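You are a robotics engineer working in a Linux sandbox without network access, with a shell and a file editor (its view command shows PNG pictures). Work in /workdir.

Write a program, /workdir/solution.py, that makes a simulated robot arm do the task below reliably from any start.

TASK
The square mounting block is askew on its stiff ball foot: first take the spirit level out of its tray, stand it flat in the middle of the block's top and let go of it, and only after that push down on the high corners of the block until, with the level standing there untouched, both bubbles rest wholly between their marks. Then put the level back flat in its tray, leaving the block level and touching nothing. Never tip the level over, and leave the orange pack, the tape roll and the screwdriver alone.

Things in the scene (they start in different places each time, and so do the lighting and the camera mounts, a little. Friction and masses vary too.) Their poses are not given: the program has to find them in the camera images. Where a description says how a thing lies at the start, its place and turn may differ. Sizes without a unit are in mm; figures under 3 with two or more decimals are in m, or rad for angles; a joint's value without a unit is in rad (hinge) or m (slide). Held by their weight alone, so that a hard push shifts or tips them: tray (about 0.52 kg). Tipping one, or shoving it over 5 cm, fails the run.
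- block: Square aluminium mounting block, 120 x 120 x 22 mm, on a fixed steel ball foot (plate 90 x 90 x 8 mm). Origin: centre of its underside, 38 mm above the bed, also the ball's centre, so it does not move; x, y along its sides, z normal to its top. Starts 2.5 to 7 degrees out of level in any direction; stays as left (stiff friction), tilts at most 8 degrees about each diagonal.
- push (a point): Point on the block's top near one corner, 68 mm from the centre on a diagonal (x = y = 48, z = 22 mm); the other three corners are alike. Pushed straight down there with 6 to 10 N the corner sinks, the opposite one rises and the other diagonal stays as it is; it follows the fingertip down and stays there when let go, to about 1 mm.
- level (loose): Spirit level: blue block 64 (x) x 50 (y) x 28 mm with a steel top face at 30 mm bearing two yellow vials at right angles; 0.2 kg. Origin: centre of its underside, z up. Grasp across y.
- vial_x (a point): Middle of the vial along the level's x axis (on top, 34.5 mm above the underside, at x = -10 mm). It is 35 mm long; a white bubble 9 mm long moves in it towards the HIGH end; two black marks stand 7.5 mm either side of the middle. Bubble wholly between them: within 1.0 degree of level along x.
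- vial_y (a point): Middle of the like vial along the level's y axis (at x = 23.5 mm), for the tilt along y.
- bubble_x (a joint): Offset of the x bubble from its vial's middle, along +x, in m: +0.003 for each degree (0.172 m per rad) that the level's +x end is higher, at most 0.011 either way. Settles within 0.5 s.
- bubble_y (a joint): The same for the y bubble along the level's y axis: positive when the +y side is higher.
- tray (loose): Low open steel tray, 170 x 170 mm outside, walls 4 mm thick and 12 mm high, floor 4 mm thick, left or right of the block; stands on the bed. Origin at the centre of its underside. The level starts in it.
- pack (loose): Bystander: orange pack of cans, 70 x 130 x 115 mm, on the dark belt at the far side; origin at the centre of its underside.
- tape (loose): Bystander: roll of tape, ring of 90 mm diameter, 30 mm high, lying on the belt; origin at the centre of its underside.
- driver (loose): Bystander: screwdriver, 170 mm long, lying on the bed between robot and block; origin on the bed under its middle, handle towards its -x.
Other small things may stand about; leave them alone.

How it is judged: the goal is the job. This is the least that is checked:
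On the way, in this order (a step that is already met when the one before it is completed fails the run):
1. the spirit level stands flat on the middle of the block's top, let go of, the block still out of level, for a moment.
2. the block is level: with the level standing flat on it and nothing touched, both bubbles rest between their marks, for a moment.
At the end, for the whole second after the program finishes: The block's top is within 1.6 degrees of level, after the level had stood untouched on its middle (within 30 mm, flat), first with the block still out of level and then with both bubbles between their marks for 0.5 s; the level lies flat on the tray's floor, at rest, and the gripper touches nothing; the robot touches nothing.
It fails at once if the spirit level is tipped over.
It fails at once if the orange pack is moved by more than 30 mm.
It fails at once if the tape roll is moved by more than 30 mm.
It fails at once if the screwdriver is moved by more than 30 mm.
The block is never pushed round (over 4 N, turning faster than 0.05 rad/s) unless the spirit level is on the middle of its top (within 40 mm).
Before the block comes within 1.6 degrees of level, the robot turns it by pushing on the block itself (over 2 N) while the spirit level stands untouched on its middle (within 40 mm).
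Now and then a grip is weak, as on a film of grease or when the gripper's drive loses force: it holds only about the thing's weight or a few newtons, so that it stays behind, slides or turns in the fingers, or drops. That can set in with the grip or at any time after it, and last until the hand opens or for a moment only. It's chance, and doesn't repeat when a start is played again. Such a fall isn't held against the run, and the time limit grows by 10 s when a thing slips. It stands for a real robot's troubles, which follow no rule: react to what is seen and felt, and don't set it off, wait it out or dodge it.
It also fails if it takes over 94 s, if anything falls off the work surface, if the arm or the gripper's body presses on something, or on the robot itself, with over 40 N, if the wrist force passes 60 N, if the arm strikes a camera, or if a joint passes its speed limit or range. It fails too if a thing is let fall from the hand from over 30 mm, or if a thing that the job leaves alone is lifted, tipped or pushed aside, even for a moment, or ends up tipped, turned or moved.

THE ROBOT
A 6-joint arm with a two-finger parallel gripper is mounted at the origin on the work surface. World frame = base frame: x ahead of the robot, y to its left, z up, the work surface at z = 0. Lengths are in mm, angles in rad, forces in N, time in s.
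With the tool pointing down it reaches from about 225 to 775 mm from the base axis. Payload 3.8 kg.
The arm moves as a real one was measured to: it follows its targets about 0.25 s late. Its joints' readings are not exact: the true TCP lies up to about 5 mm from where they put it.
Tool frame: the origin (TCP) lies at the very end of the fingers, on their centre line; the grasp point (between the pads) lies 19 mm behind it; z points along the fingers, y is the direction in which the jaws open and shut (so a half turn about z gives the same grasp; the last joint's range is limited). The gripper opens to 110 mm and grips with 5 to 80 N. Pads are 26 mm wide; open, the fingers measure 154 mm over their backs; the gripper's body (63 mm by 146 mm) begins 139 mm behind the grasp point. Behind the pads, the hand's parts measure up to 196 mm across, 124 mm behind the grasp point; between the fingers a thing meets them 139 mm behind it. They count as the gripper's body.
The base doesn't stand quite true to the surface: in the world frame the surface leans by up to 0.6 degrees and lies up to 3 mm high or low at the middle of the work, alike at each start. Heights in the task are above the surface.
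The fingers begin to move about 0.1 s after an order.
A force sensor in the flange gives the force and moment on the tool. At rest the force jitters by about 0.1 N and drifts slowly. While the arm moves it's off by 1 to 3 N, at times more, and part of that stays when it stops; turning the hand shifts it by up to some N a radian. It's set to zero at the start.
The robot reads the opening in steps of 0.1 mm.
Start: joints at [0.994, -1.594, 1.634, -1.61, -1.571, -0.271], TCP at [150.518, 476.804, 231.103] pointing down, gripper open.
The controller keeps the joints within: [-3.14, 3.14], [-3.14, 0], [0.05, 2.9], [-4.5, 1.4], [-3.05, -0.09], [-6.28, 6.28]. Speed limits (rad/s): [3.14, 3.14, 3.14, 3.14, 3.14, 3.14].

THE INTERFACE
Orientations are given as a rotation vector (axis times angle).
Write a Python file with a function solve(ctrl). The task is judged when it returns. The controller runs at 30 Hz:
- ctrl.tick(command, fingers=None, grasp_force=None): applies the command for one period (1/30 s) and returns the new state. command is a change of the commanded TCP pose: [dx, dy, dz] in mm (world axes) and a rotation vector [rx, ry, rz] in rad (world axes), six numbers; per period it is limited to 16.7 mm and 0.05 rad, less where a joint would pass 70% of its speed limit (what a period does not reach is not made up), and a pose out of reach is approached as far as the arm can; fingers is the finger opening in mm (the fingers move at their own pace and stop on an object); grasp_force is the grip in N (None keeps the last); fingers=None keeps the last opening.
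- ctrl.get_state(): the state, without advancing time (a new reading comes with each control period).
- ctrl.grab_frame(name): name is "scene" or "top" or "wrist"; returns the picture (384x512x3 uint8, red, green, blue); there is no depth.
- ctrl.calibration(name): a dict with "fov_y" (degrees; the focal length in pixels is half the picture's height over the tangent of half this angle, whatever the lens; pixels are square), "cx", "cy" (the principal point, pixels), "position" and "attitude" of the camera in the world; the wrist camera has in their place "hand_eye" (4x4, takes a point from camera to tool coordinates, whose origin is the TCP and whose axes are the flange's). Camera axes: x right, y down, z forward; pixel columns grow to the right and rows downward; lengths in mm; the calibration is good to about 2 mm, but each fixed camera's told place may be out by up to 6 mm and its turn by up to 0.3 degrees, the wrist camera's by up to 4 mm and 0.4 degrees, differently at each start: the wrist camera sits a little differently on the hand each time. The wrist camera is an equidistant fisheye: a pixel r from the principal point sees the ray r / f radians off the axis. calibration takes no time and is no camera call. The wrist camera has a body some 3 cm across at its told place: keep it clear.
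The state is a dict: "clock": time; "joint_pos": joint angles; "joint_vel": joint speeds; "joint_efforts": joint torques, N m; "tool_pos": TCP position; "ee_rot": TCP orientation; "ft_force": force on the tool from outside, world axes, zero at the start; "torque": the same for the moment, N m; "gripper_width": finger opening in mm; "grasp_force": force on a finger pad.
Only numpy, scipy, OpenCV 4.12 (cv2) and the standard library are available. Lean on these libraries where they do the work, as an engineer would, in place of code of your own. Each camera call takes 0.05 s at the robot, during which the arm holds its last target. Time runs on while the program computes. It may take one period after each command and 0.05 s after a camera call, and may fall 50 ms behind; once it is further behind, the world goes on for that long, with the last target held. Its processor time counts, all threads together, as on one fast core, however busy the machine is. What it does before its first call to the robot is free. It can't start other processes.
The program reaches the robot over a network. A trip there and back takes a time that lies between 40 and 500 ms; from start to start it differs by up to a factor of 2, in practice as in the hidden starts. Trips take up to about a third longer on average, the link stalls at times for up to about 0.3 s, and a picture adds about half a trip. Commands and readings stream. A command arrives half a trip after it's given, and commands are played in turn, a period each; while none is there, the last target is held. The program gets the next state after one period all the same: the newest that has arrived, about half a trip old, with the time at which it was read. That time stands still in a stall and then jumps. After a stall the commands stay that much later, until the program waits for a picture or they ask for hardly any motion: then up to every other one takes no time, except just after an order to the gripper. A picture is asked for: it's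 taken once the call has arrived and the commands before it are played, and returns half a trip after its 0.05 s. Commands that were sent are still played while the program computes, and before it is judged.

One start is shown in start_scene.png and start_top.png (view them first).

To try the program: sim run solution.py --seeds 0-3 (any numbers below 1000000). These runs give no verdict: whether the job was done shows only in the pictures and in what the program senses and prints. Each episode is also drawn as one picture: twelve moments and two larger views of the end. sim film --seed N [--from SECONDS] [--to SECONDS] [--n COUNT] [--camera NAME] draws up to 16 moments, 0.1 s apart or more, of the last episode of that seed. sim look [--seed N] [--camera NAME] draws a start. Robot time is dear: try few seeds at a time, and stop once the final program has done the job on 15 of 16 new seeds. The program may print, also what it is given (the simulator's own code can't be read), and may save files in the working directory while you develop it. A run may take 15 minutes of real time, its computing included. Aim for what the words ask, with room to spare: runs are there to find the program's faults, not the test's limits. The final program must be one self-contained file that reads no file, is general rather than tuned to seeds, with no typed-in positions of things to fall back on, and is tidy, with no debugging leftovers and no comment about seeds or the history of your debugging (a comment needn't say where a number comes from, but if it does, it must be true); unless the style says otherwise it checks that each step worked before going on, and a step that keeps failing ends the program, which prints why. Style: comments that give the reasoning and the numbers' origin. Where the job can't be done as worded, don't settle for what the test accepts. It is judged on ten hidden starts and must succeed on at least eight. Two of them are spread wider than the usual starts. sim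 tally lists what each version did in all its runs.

View /workdir/start_scene.png

View /workdir/start_top.png

```bash
cd /workdir; ls -la; sim --help; sim run --help; sim look --help; sim film --help; nproc; python3 -V; python3 -c "import matplotlib, PIL"
```

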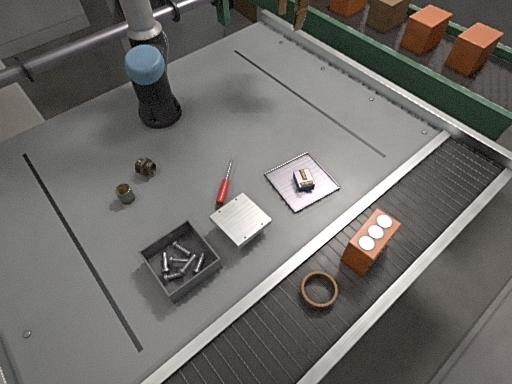

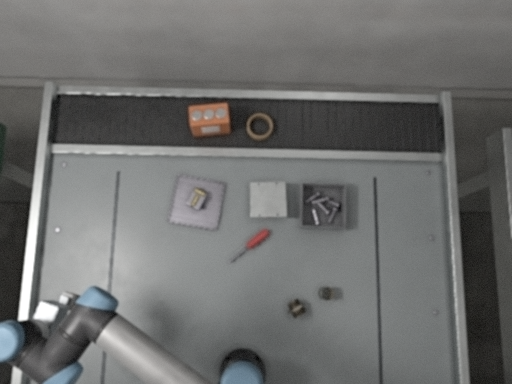

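```text
total 568
drwxr-xr-x  3 agent agent   4096 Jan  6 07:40 .
drwxr-xr-x 23 root  root    4096 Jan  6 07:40 ..
drwxr-xr-x  2 agent agent   4096 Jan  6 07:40 pics
-rw-r--r--  1 agent agent 320177 Jan  1  1970 start_scene.png
-rw-r--r--  1 agent agent 244297 Jan  1  1970 start_top.png
usage: sim [-h] {run,look,film,tally} ...

positional arguments:
  {run,look,film,tally}

options:
  -h, --help            show this help message and exit
usage: sim run [-h] [--seeds SEEDS] [--film] program

positional arguments:
  program

options:
  -h, --help     show this help message and exit
  --seeds SEEDS
  --film
usage: sim look [-h] [--seed SEED] [--camera CAMERA]

options:
  -h, --help       show this help message and exit
  --seed SEED
  --camera CAMERA
usage: sim film [-h] [--seed SEED] [--from START] [--to STOP] [--n N]
                [--camera CAMERA]

options:
  -h, --help       show this help message and exit
  --seed SEED
  --from START
  --to STOP
  --n N
  --camera CAMERA
4
Python 3.13.15
Traceback (most recent call last):
  File "<string>", line 1, in <module>
    import matplotlib, PIL
ModuleNotFoundError: No module named 'matplotlib'
```

```bash
cd /workdir; for s in 0 1 2 3 4 5 6 7; do sim look --seed $s --camera top; sim look --seed $s --camera scene; done; sim look --seed 0 --camera wrist; ls pics; sim tally
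```

```text
picture: /workdir/pics/look_1.png
picture: /workdir/pics/look_2.png
picture: /workdir/pics/look_3.png
picture: /workdir/pics/look_4.png
picture: /workdir/pics/look_5.png
picture: /workdir/pics/look_6.png
picture: /workdir/pics/look_7.png
picture: /workdir/pics/look_8.png
picture: /workdir/pics/look_9.png
picture: /workdir/pics/look_10.png
picture: /workdir/pics/look_11.png
picture: /workdir/pics/look_12.png
picture: /workdir/pics/look_13.png
picture: /workdir/pics/look_14.png
picture: /workdir/pics/look_15.png
picture: /workdir/pics/look_16.png
picture: /workdir/pics/look_17.png
look_1.png
look_10.png
look_11.png
look_12.png
look_13.png
look_14.png
look_15.png
look_16.png
look_17.png
look_2.png
look_3.png
look_4.png
look_5.png
look_6.png
look_7.png
look_8.png
look_9.png
no runs yet
```

```bash
cd /workdir; cat > mont.py <<'E'
import cv2,numpy as np,sys
def mont(files,out,cols=3,scale=1):
    ims=[cv2.imread(f) if isinstance(f,str) else f for f in files]
    ims=[cv2.resize(i,None,fx=scale,fy=scale,interpolation=cv2.INTER_CUBIC) for i in ims]
    while len(ims)%cols: ims.append(np.zeros_like(ims[0]))
    cv2.imwrite(out,np.vstack([np.hstack(ims[i:i+cols]) for i in range(0,len(ims),cols)]))
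if __name__=='__main__':
    mont(sys.argv[4:],sys.argv[1],int(sys.argv[2]),float(sys.argv[3]))
E
python3 mont.py m1.png 3 1 $(for i in 1 3 5 7 9 11 13 15 17; do echo pics/look_$i.png; done); python3 mont.py m2.png 3 1 $(for i in 2 4 6 8 10 12 14 16; do echo pics/look_$i.png; done)
```

View /workdir/m1.png

View /workdir/m2.png

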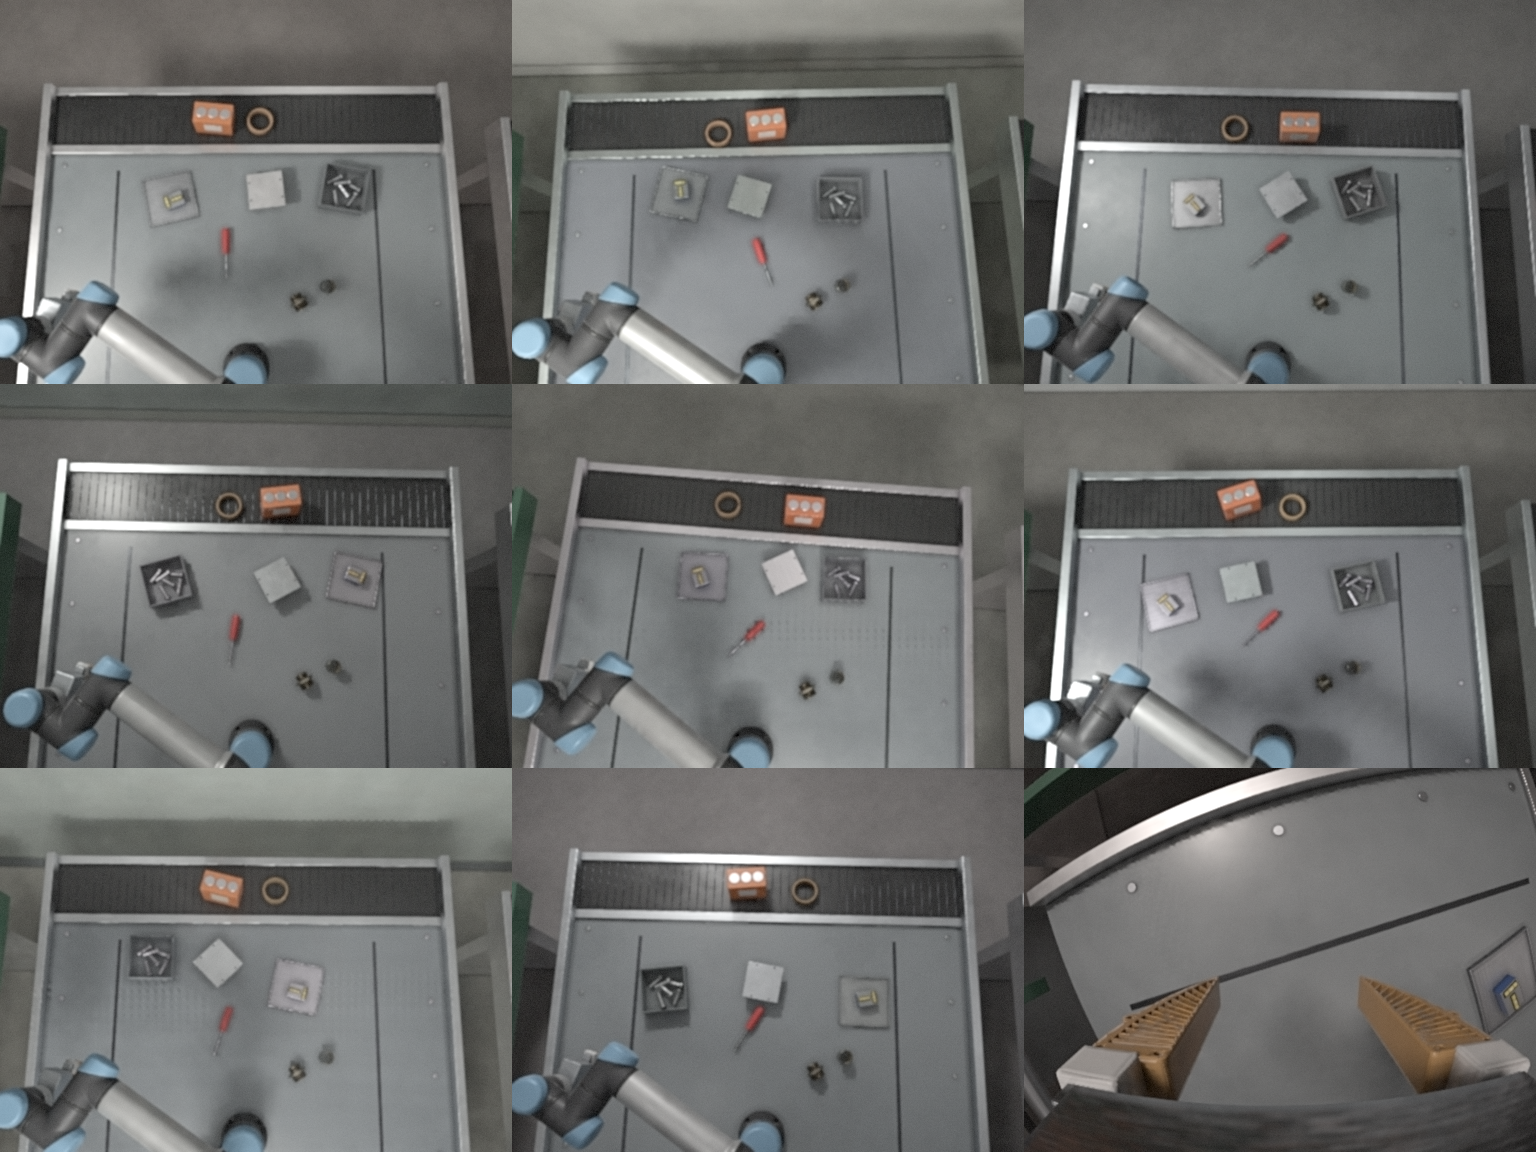

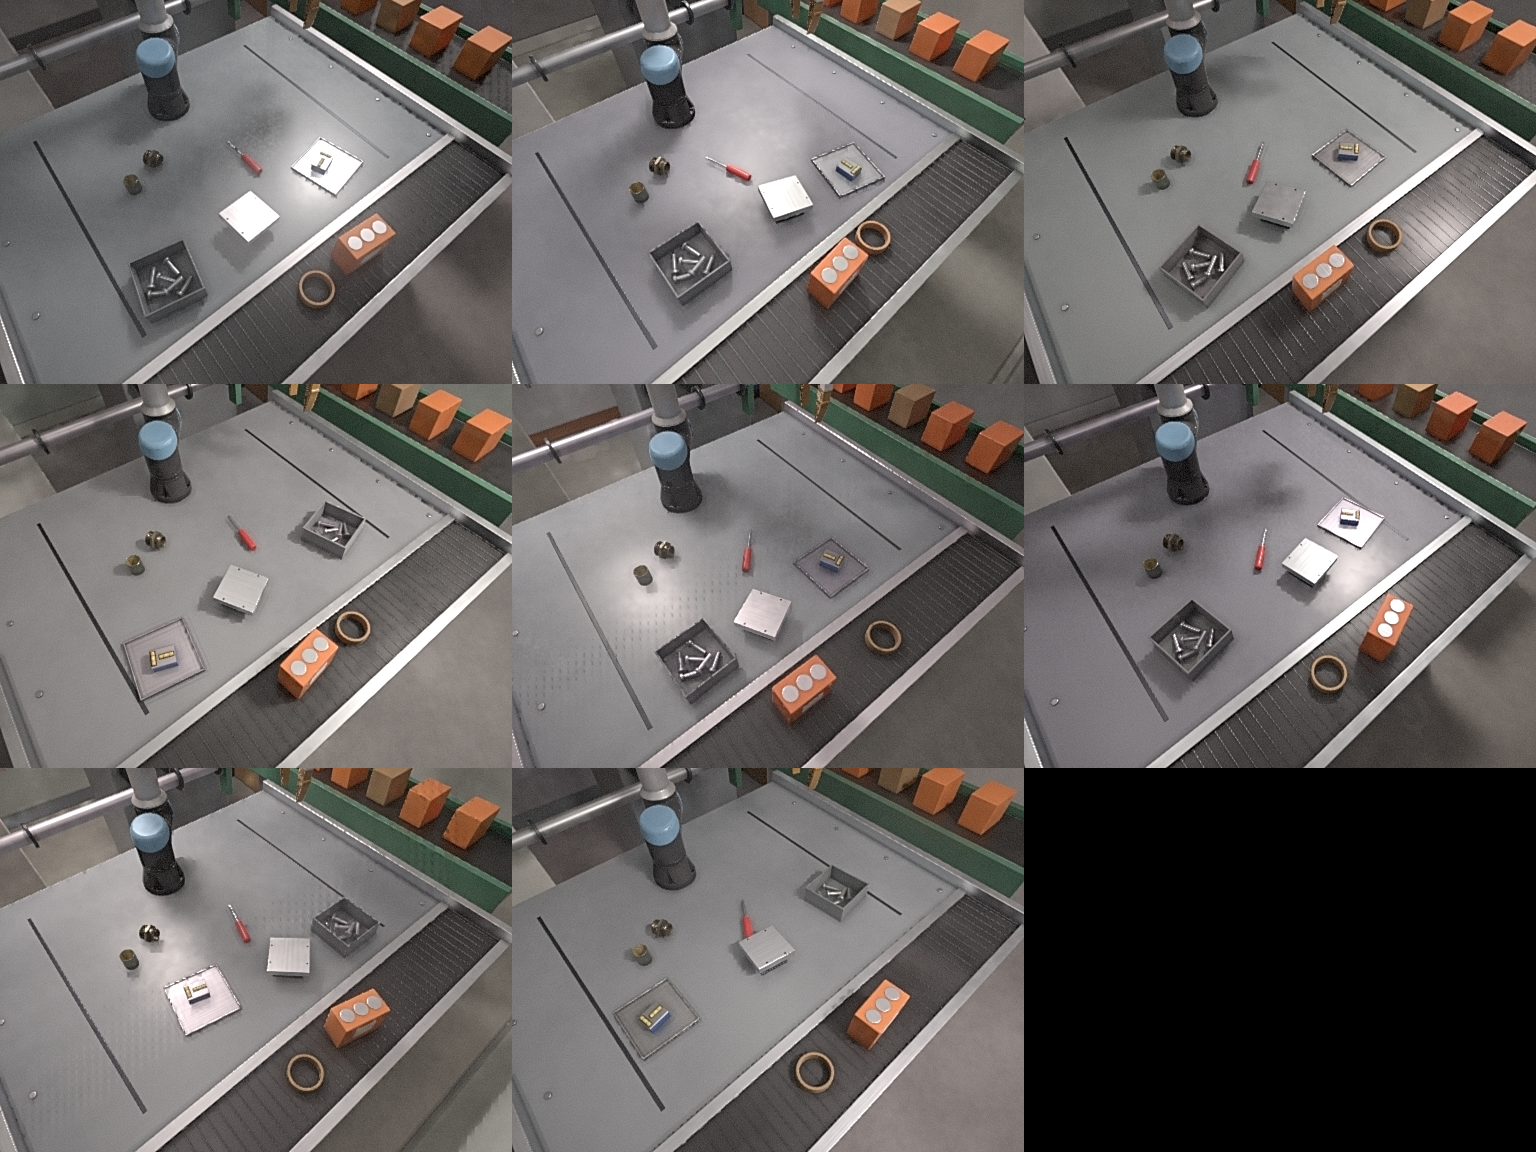

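```bash
cd /workdir; mkdir -p d; cat > p0.py <<'E'
import numpy as np, cv2, pickle
from scipy.spatial.transform import Rotation as R
def solve(ctrl):
    np.set_printoptions(precision=3,suppress=True,linewidth=200)
    for n in ("scene","top","wrist"): print(n,ctrl.calibration(n))
    s=ctrl.get_state(); print(s)
    print(R.from_rotvec(s['ee_rot']).as_matrix())
    for i in range(45):
        s=ctrl.tick([5 if i<15 else 0,0,0,0,0,0],fingers=0)
        print(i,round(s['clock'],3),np.array(s['tool_pos']),np.array(s['ft_force']),s['gripper_width'],s['grasp_force'])
    cv2.imwrite('d/closed.png',ctrl.grab_frame('wrist')[...,::-1])
    for i in range(5): print(ctrl.get_state()['clock'],ctrl.tick([0]*6)['clock'])
E
sim run p0.py --seeds 0
```

```text
seed 0: ran (3.18 s)
  peaks (forces smoothed over 0.04 s; joint_speed as a share of its limit): {'wrist_N': 0.83, 'joint_speed': 0.07}
  printed:
    scene {'fov_y': 60.28405910205639, 'cx': 258.5787145740845, 'cy': 197.36310095108428, 'position': array([ 937.649, -332.257,  861.414]), 'attitude': array([-2.347, -1.137,  0.32 ])}
    top {'fov_y': 44.99855329640573, 'cx': 253.0089148252274, 'cy': 196.0355462575023, 'position': array([ 244.891,  -23.006, 1587.245]), 'attitude': array([-2.107,  2.123, -0.214])}
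    wrist {'fov_y': 65.70646984690485, 'cx': 252.95064643473006, 'cy': 191.71878453399796, 'hand_eye': array([[  -0.001,    0.975,    0.222,  -72.338],
           [  -1.   ,   -0.001,   -0.001,    7.759],
           [  -0.001,   -0.222,    0.975, -220.971],
           [   0.   ,    0.   ,    0.   ,    1.   ]])}
    {'clock': 0.0, 'joint_pos': array([ 0.994, -1.594,  1.634, -1.61 , -1.571, -0.271]), 'joint_vel': array([ 0.   , -0.   , -0.   , -0.   , -0.001,  0.   ]), 'joint_efforts': array([  0.281, -23.794, -24.529,  -2.794,   0.008,   0.003]), 'tool_pos': array([150.521, 476.805, 231.101]), 'ee_rot': array([-1.857,  2.534, -0.   ]), 'ft_force': array([0., 0., 0.]), 'torque': array([-0.   , -0.001,  0.001]), 'grasp_force': 0.0, 'gripper_width': 110.45200000000001}
    [[-0.301 -0.954  0.   ]
     [-0.954  0.301  0.   ]
     [-0.    -0.    -1.   ]]
    0 0.0 [150.521 476.805 231.101] [0. 0. 0.] 110.45200000000001 0.0
    1 0.033 [150.521 476.805 231.101] [ 0.292  0.122 -0.041] 110.45200000000001 0.0
    2 0.067 [150.515 476.806 231.101] [ 0.014  0.174 -0.111] 110.45200000000001 0.0
    3 0.1 [150.567 476.791 231.1  ] [-0.316 -0.146  0.048] 110.45200000000001 0.0
    4 0.133 [150.836 476.799 231.112] [-0.973 -0.247  0.056] 110.45200000000001 0.0
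    5 0.167 [151.65  476.817 231.134] [-1.108  0.238  0.515] 105.682 0.0
    6 0.2 [153.115 476.841 231.159] [-2.056  0.456 -0.412] 96.248 0.0
    7 0.233 [155.207 476.866 231.17 ] [-1.892 -0.1   -0.687] 84.588 0.0
    8 0.267 [157.855 476.901 231.185] [-0.871 -0.392 -0.202] 71.65599999999999 0.0
    9 0.3 [160.978 476.94  231.148] [-1.525 -0.188  0.258] 58.194 0.0
    10 0.333 [164.47  476.975 231.133] [-1.136  0.162  0.04 ] 44.52 0.0
    11 0.367 [168.207 477.004 231.157] [-1.106  0.848  0.216] 30.634 0.0
    12 0.4 [172.135 477.036 231.17 ] [-1.034  0.044  0.501] 16.96 0.0
    13 0.433 [176.26 477.06 231.17] [-0.882 -0.229  0.036] 8.373999999999999 0.0
    14 0.467 [180.557 477.086 231.176] [-0.943  0.21  -0.548] 4.1339999999999995 0.0
    15 0.5 [184.996 477.114 231.181] [-0.48  -0.041  0.1  ] 2.0140000000000002 0.0
    16 0.533 [189.552 477.136 231.181] [-0.631  0.829 -1.086] 1.06 0.0
    17 0.567 [194.214 477.156 231.184] [-0.405  0.654 -1.385] 0.53 0.0
    18 0.6 [198.937 477.176 231.193] [-0.761 -0.232 -0.083] 0.424 0.0
    19 0.633 [203.554 477.178 231.184] [ 0.014  0.705 -0.516] 0.424 0.0
    20 0.667 [207.731 477.156 231.16 ] [0.188 0.483 0.102] 0.424 0.0
    21 0.7 [211.311 477.114 231.124] [-0.247  0.1   -0.203] 0.424 0.0
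    22 0.733 [214.265 477.066 231.089] [ 0.268  0.159 -0.562] 0.424 0.0
    23 0.767 [216.676 477.008 231.139] [-0.615  0.064  0.555] 0.424 0.0
    24 0.8 [218.613 476.97  231.104] [-0.158  0.536 -0.085] 0.424 0.0
    25 0.833 [220.155 476.932 231.081] [-0.343  0.041  0.487] 0.424 0.0
    26 0.867 [221.358 476.9   231.069] [ 0.061 -0.267 -0.323] 0.424 0.0
    27 0.9 [222.304 476.881 231.067] [-0.117  0.07  -0.13 ] 0.424 0.0
    28 0.933 [223.043 476.861 231.07 ] [-0.099  0.022 -0.785] 0.424 0.0
    29 0.967 [223.614 476.846 231.07 ] [-0.268 -0.304 -0.355] 0.424 0.0
    30 1.0 [224.06  476.836 231.079] [ 0.145  0.231 -0.525] 0.424 0.0
    31 1.033 [224.398 476.827 231.076] [0.168 0.381 0.095] 0.424 0.0
    32 1.067 [224.658 476.823 231.084] [-0.037  0.419 -0.051] 0.424 0.0
    33 1.1 [224.862 476.819 231.091] [-0.114  0.125 -0.252] 0.424 0.0
    34 1.133 [225.016 476.812 231.087] [ 0.056  0.343 -0.309] 0.424 0.0
    35 1.167 [225.13  476.812 231.097] [-0.124  0.257 -0.429] 0.424 0.0
    36 1.2 [225.223 476.808 231.094] [ 0.107  0.412 -0.392] 0.424 0.0
    37 1.233 [225.294 476.807 231.093] [-0.123 -0.043 -0.472] 0.424 0.0
    38 1.267 [225.35  476.807 231.098] [ 0.154  0.226 -0.439] 0.424 0.0
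    39 1.3 [225.388 476.805 231.097] [-0.025 -0.041 -0.047] 0.424 0.0
    40 1.333 [225.421 476.806 231.097] [-0.21   0.192 -0.052] 0.424 0.0
    41 1.367 [225.444 476.805 231.102] [-0.35   0.494  0.083] 0.424 0.0
    42 1.4 [225.459 476.804 231.096] [-0.001  0.227 -0.239] 0.424 0.0
    43 1.433 [225.477 476.806 231.102] [-0.103 -0.091  0.048] 0.424 0.0
    44 1.467 [225.483 476.804 231.095] [-0.11   0.267  0.033] 0.424 0.0
    1.6333 1.6667
    1.6667 1.7
    1.7 1.7333
    1.7333 1.7667
    1.7667 1.8
seed 0 drawn, picture: /workdir/pics/film_1_0.png
1 run
```

View /workdir/d/closed.png

View /workdir/pics/film_1_0.png

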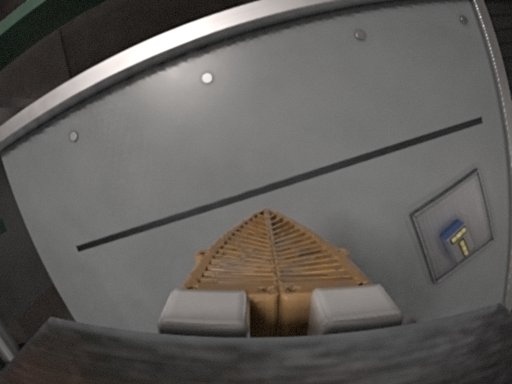

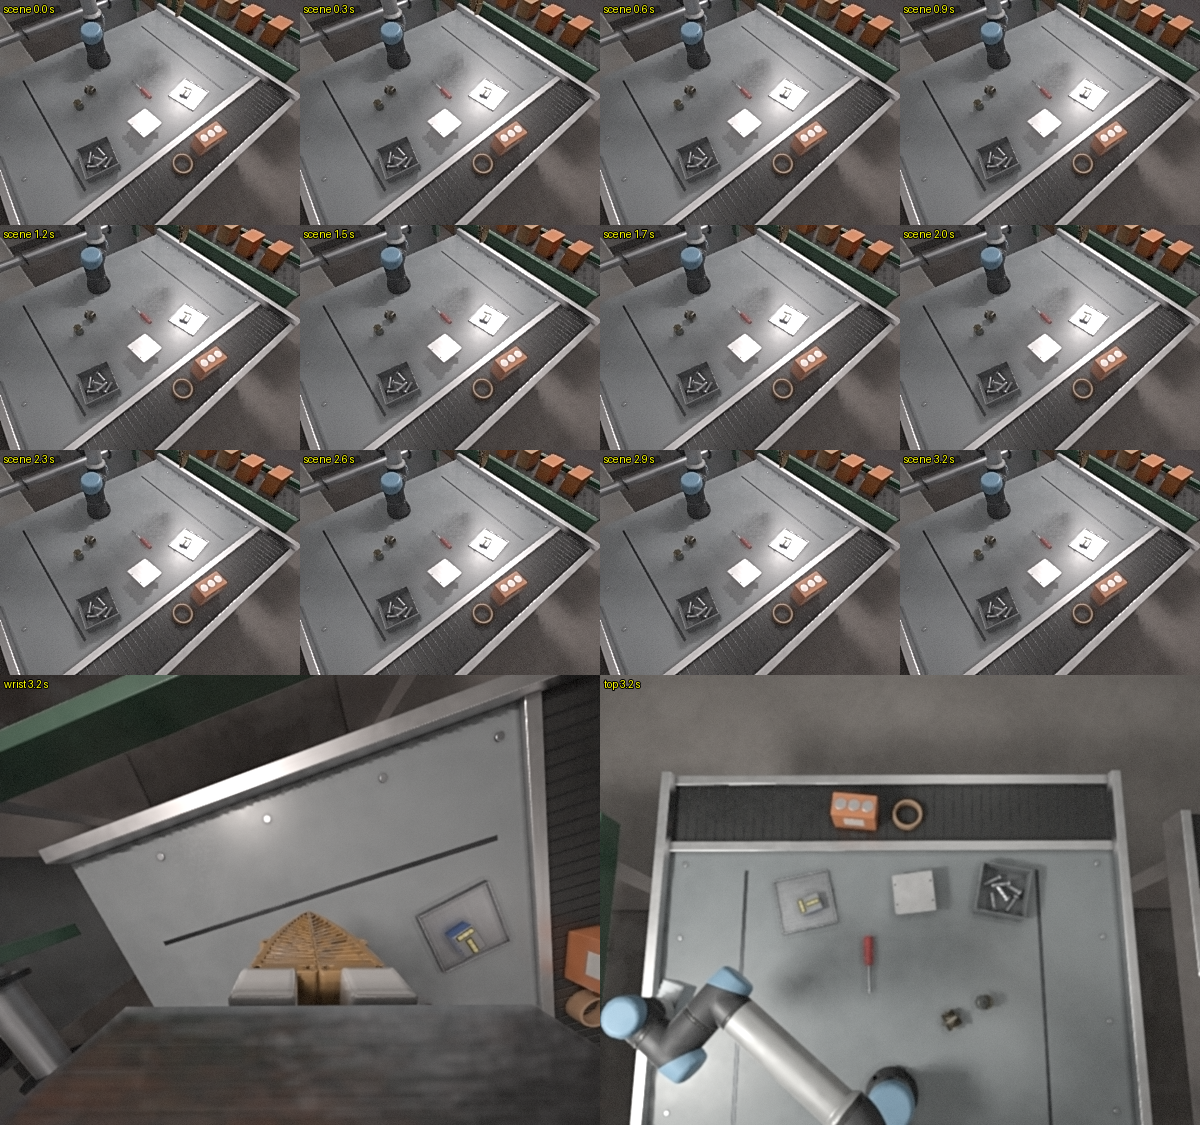

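```bash
cd /workdir; cat > p1.py <<'E'
import numpy as np, cv2, pickle, glob
from scipy.spatial.transform import Rotation as R
def down(y): return R.from_euler('z',y)*R.from_matrix(np.diag([-1.,1,-1]))
def solve(ctrl):
    s=ctrl.get_state(); P=[np.array(s['tool_pos']),R.from_rotvec(s['ee_rot'])]
    D={'cal':{n:ctrl.calibration(n) for n in ("scene","top","wrist")},'w':[]}
    for n in ('top','scene'): D[n]=ctrl.grab_frame(n)
    print('t',ctrl.tick([0]*6)['clock'])
    def go(p,r,T):
        n=int(T*30); u=np.linspace(0,1,n+1); u=u-np.sin(2*np.pi*u)/2/np.pi*0.7
        dp=np.array(p)-P[0]; dr=(r*P[1].inv()).as_rotvec()
        for d in np.diff(u): ctrl.tick(np.r_[dp*d,dr*d])
        P[:]=[np.array(p,float),r]
        for i in range(20): s=ctrl.tick([0]*6)
        im=ctrl.grab_frame('wrist'); s=ctrl.get_state(); D['w'].append((im,s)); print(s['clock'],s['tool_pos']-P[0])
    go([470,230,120],down(0),2)
    go([470,0,120],down(0),1.2)
    go([470,-230,120],down(0),1.2)
    pickle.dump(D,open('d/a%d.pk'%len(glob.glob('d/a*.pk')),'wb'))
E
for s in 0 2 3 4; do sim run p1.py --seeds $s; done
python3 -c "
import pickle,mont
mont.mont([w[0][...,::-1] for i in range(4) for w in pickle.load(open(f'd/a{i}.pk','rb'))['w']],'m1.png',3)"
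```

View /workdir/m1.png

```text
seed 0: ran (8.52 s)
  peaks (forces smoothed over 0.04 s; joint_speed as a share of its limit): {'wrist_N': 0.93, 'joint_speed': 0.22}
  printed:
    t 0.3083
    3.1417 [-0.05932682  0.04239679  0.01718625]
    5.1667 [0.00073003 0.08937796 0.00215187]
    7.1917 [0.0015152  0.08615674 0.00055738]
seed 0 drawn, picture: /workdir/pics/film_2_0.png
1 run
seed 2: ran (8.37 s)
  peaks (forces smoothed over 0.04 s; joint_speed as a share of its limit): {'wrist_N': 0.93, 'joint_speed': 0.22}
  printed:
    t 0.2583
    3.0583 [-0.05785219  0.04268994  0.02164351]
    5.05 [ 0.00511601  0.09935372 -0.00300649]
    7.0417 [0.00427413 0.09179677 0.00055738]
seed 2 drawn, picture: /workdir/pics/film_3_2.png
1 run
seed 3: ran (8.31 s)
  peaks (forces smoothed over 0.04 s; joint_speed as a share of its limit): {'wrist_N': 0.93, 'joint_speed': 0.22}
  printed:
    t 0.2417
    3.025 [-0.07109012  0.04624625  0.01639836]
    5.0083 [0.00561179 0.09356665 0.0023995 ]
    6.9917 [-0.00266326  0.09780721 -0.00023056]
seed 3 drawn, picture: /workdir/pics/film_4_3.png
1 run
seed 4: ran (8.43 s)
  peaks (forces smoothed over 0.04 s; joint_speed as a share of its limit): {'wrist_N': 0.93, 'joint_speed': 0.22}
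  printed:
    t 0.2833
    3.0917 [-0.06208736  0.04803606  0.01718625]
    5.1 [ 0.00416017  0.09399811 -0.00205407]
    7.1083 [0.0035276  0.09244355 0.00216947]
seed 4 drawn, picture: /workdir/pics/film_5_4.png
1 run
```

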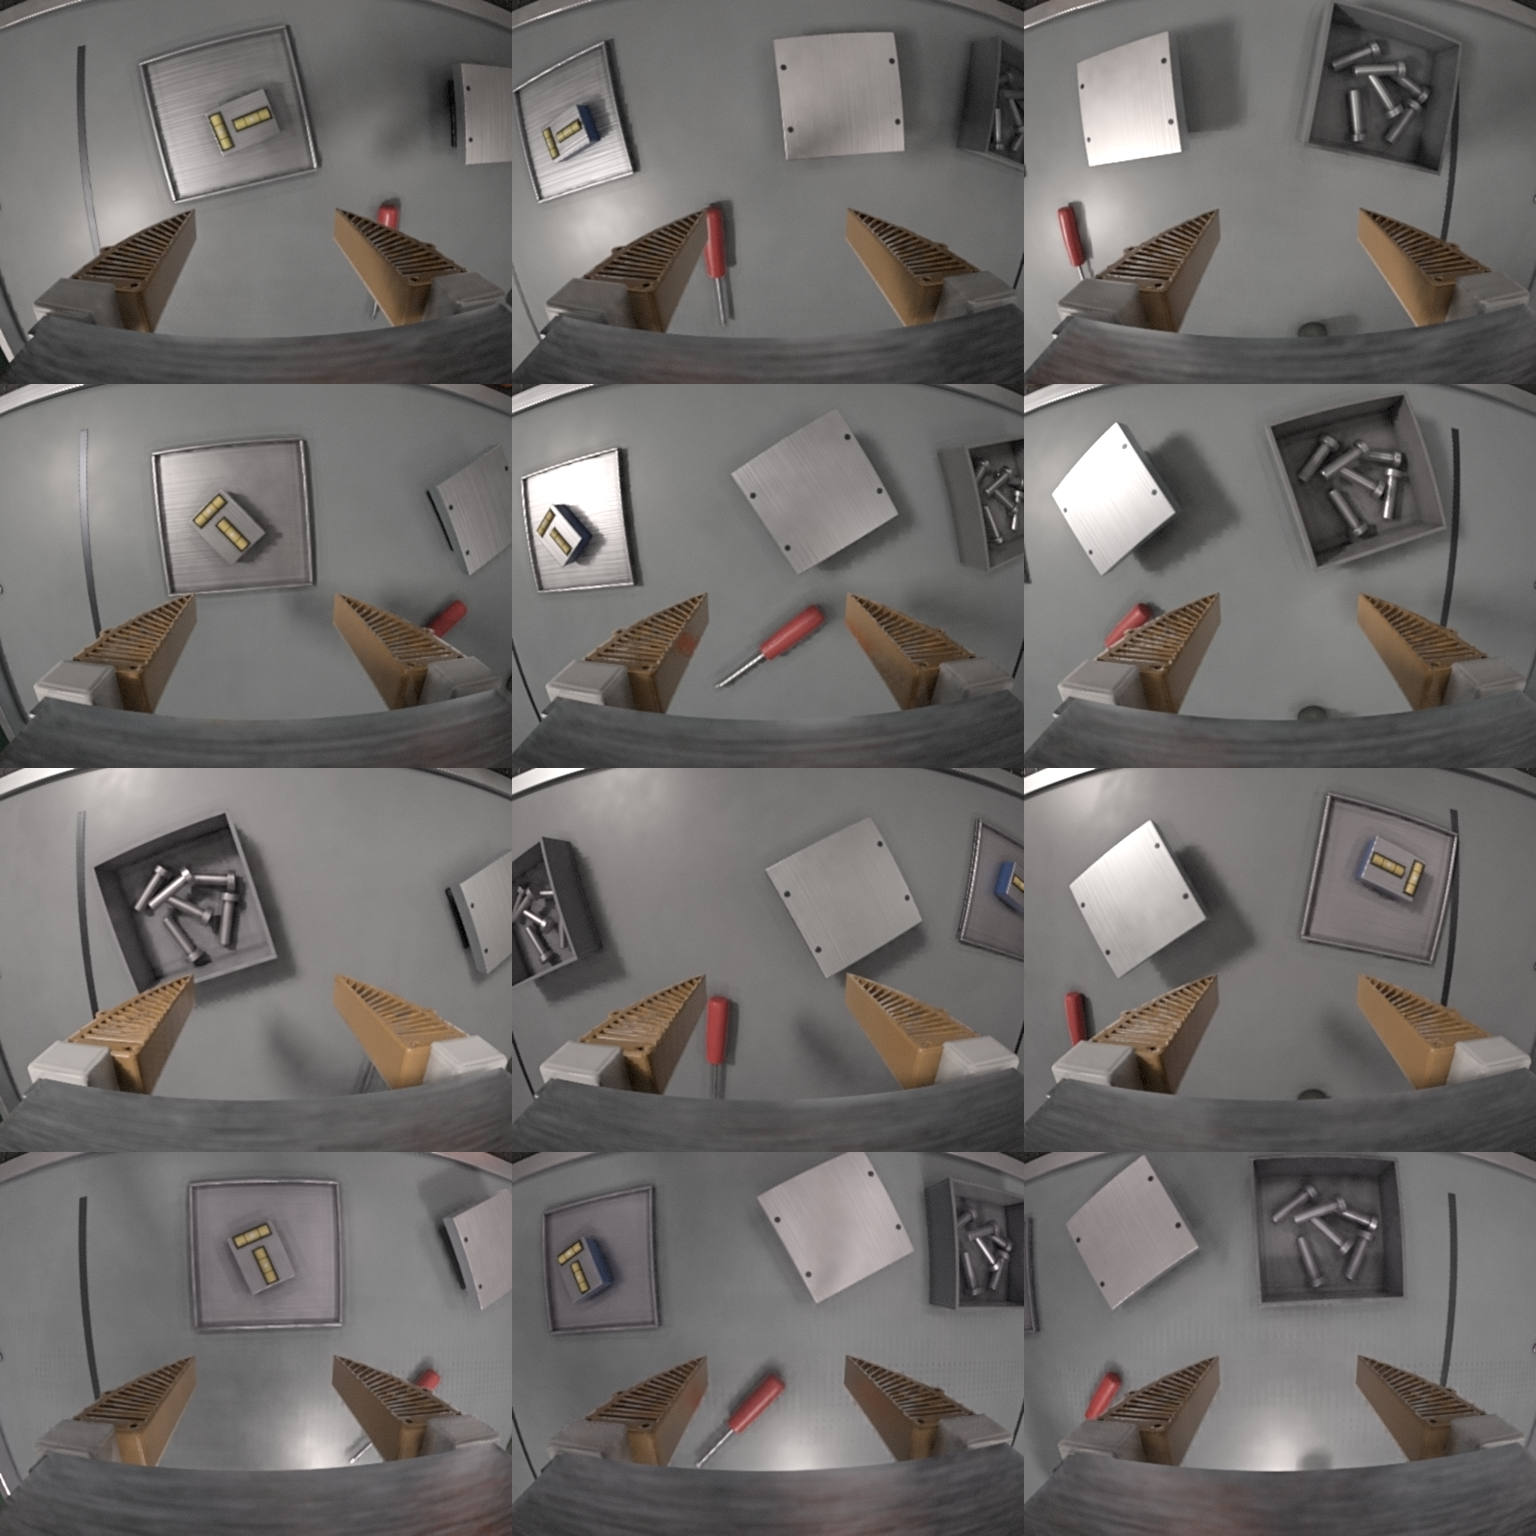

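```bash
cd /workdir; cat > geo.py <<'E'
import numpy as np, cv2
from scipy.spatial.transform import Rotation as Rot
class View:
    def __init__(self,image,cal,state=None):
        self.image=image
        self.f=image.shape[0]/2/np.tan(np.radians(cal['fov_y'])/2)
        self.c=np.array([cal['cx'],cal['cy']])
        self.fisheye='hand_eye' in cal
        if self.fisheye:
            he=np.asarray(cal['hand_eye']); r=Rot.from_rotvec(state['ee_rot']).as_matrix()
            self.R=r@he[:3,:3]; self.p=state['tool_pos']+r@he[:3,3]
        else:
            self.R=Rot.from_rotvec(cal['attitude']).as_matrix(); self.p=np.asarray(cal['position'])
    def project(self,pts):
        q=(pts-self.p)@self.R
        if self.fisheye:
            r=np.hypot(q[...,0],q[...,1])+1e-9
            k=np.arctan2(r,q[...,2])/r
        else: k=1/q[...,2]
        return self.c+self.f*q[...,:2]*k[...,None]
    def sample(self,pts,image=None):
        uv=self.project(pts).astype(np.float32)
        return cv2.remap(self.image if image is None else image,uv,None,cv2.INTER_CUBIC)
def grid(xs,ys,z):
    X,Y=np.meshgrid(xs,ys,indexing='ij'); return np.stack([X,Y,np.full_like(X,z)],-1)
E
python3 -c "
import pickle,mont,numpy as np,cv2
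from geo import *
D=[pickle.load(open(f'd/a{i}.pk','rb')) for i in range(4)]
c=[D[0]['w'][0][0][75:175,195:295],D[1]['w'][0][0][90:190,180:280],D[2]['w'][2][0][50:150,320:420],D[3]['w'][0][0][55:155,210:310]]
mont.mont([x[...,::-1] for x in c],'m1.png',2,6)
g=grid(np.arange(850,250,-2.),np.arange(500,-500,-2.),60)
mont.mont([View(d[n],d['cal'][n]).sample(g)[...,::-1] for d in D for n in ('top','scene')],'m2.png',2,1.2)
for d in D: print(d['cal']['wrist'])
"
```

View /workdir/m1.png

View /workdir/m2.png

```text
{'fov_y': 65.70646984690485, 'cx': 252.95064643473006, 'cy': 191.71878453399796, 'hand_eye': array([[-8.08116040e-04,  9.74986543e-01,  2.22262429e-01,
        -7.23384674e+01],
       [-9.99999294e-01, -5.94192500e-04, -1.02934976e-03,
         7.75880204e+00],
       [-8.71535497e-04, -2.22263104e-01,  9.74986335e-01,
        -2.20970634e+02],
       [ 0.00000000e+00,  0.00000000e+00,  0.00000000e+00,
         1.00000000e+00]])}
{'fov_y': 65.70646984690485, 'cx': 252.95064643473006, 'cy': 191.71878453399796, 'hand_eye': array([[-8.08116040e-04,  9.74986543e-01,  2.22262429e-01,
        -7.23433317e+01],
       [-9.99999294e-01, -5.94192500e-04, -1.02934976e-03,
         7.75639181e+00],
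       [-8.71535497e-04, -2.22263104e-01,  9.74986335e-01,
        -2.20963237e+02],
       [ 0.00000000e+00,  0.00000000e+00,  0.00000000e+00,
         1.00000000e+00]])}
{'fov_y': 65.70646984690485, 'cx': 252.95064643473006, 'cy': 191.71878453399796, 'hand_eye': array([[-8.08116040e-04,  9.74986543e-01,  2.22262429e-01,
        -7.23405267e+01],
       [-9.99999294e-01, -5.94192500e-04, -1.02934976e-03,
         7.75776306e+00],
       [-8.71535497e-04, -2.22263104e-01,  9.74986335e-01,
        -2.20967530e+02],
       [ 0.00000000e+00,  0.00000000e+00,  0.00000000e+00,
         1.00000000e+00]])}
{'fov_y': 65.70646984690485, 'cx': 252.95064643473006, 'cy': 191.71878453399796, 'hand_eye': array([[-8.08116040e-04,  9.74986543e-01,  2.22262429e-01,
        -7.23369671e+01],
       [-9.99999294e-01, -5.94192500e-04, -1.02934976e-03,
         7.76192698e+00],
       [-8.71535497e-04, -2.22263104e-01,  9.74986335e-01,
        -2.20965446e+02],
       [ 0.00000000e+00,  0.00000000e+00,  0.00000000e+00,
         1.00000000e+00]])}
```

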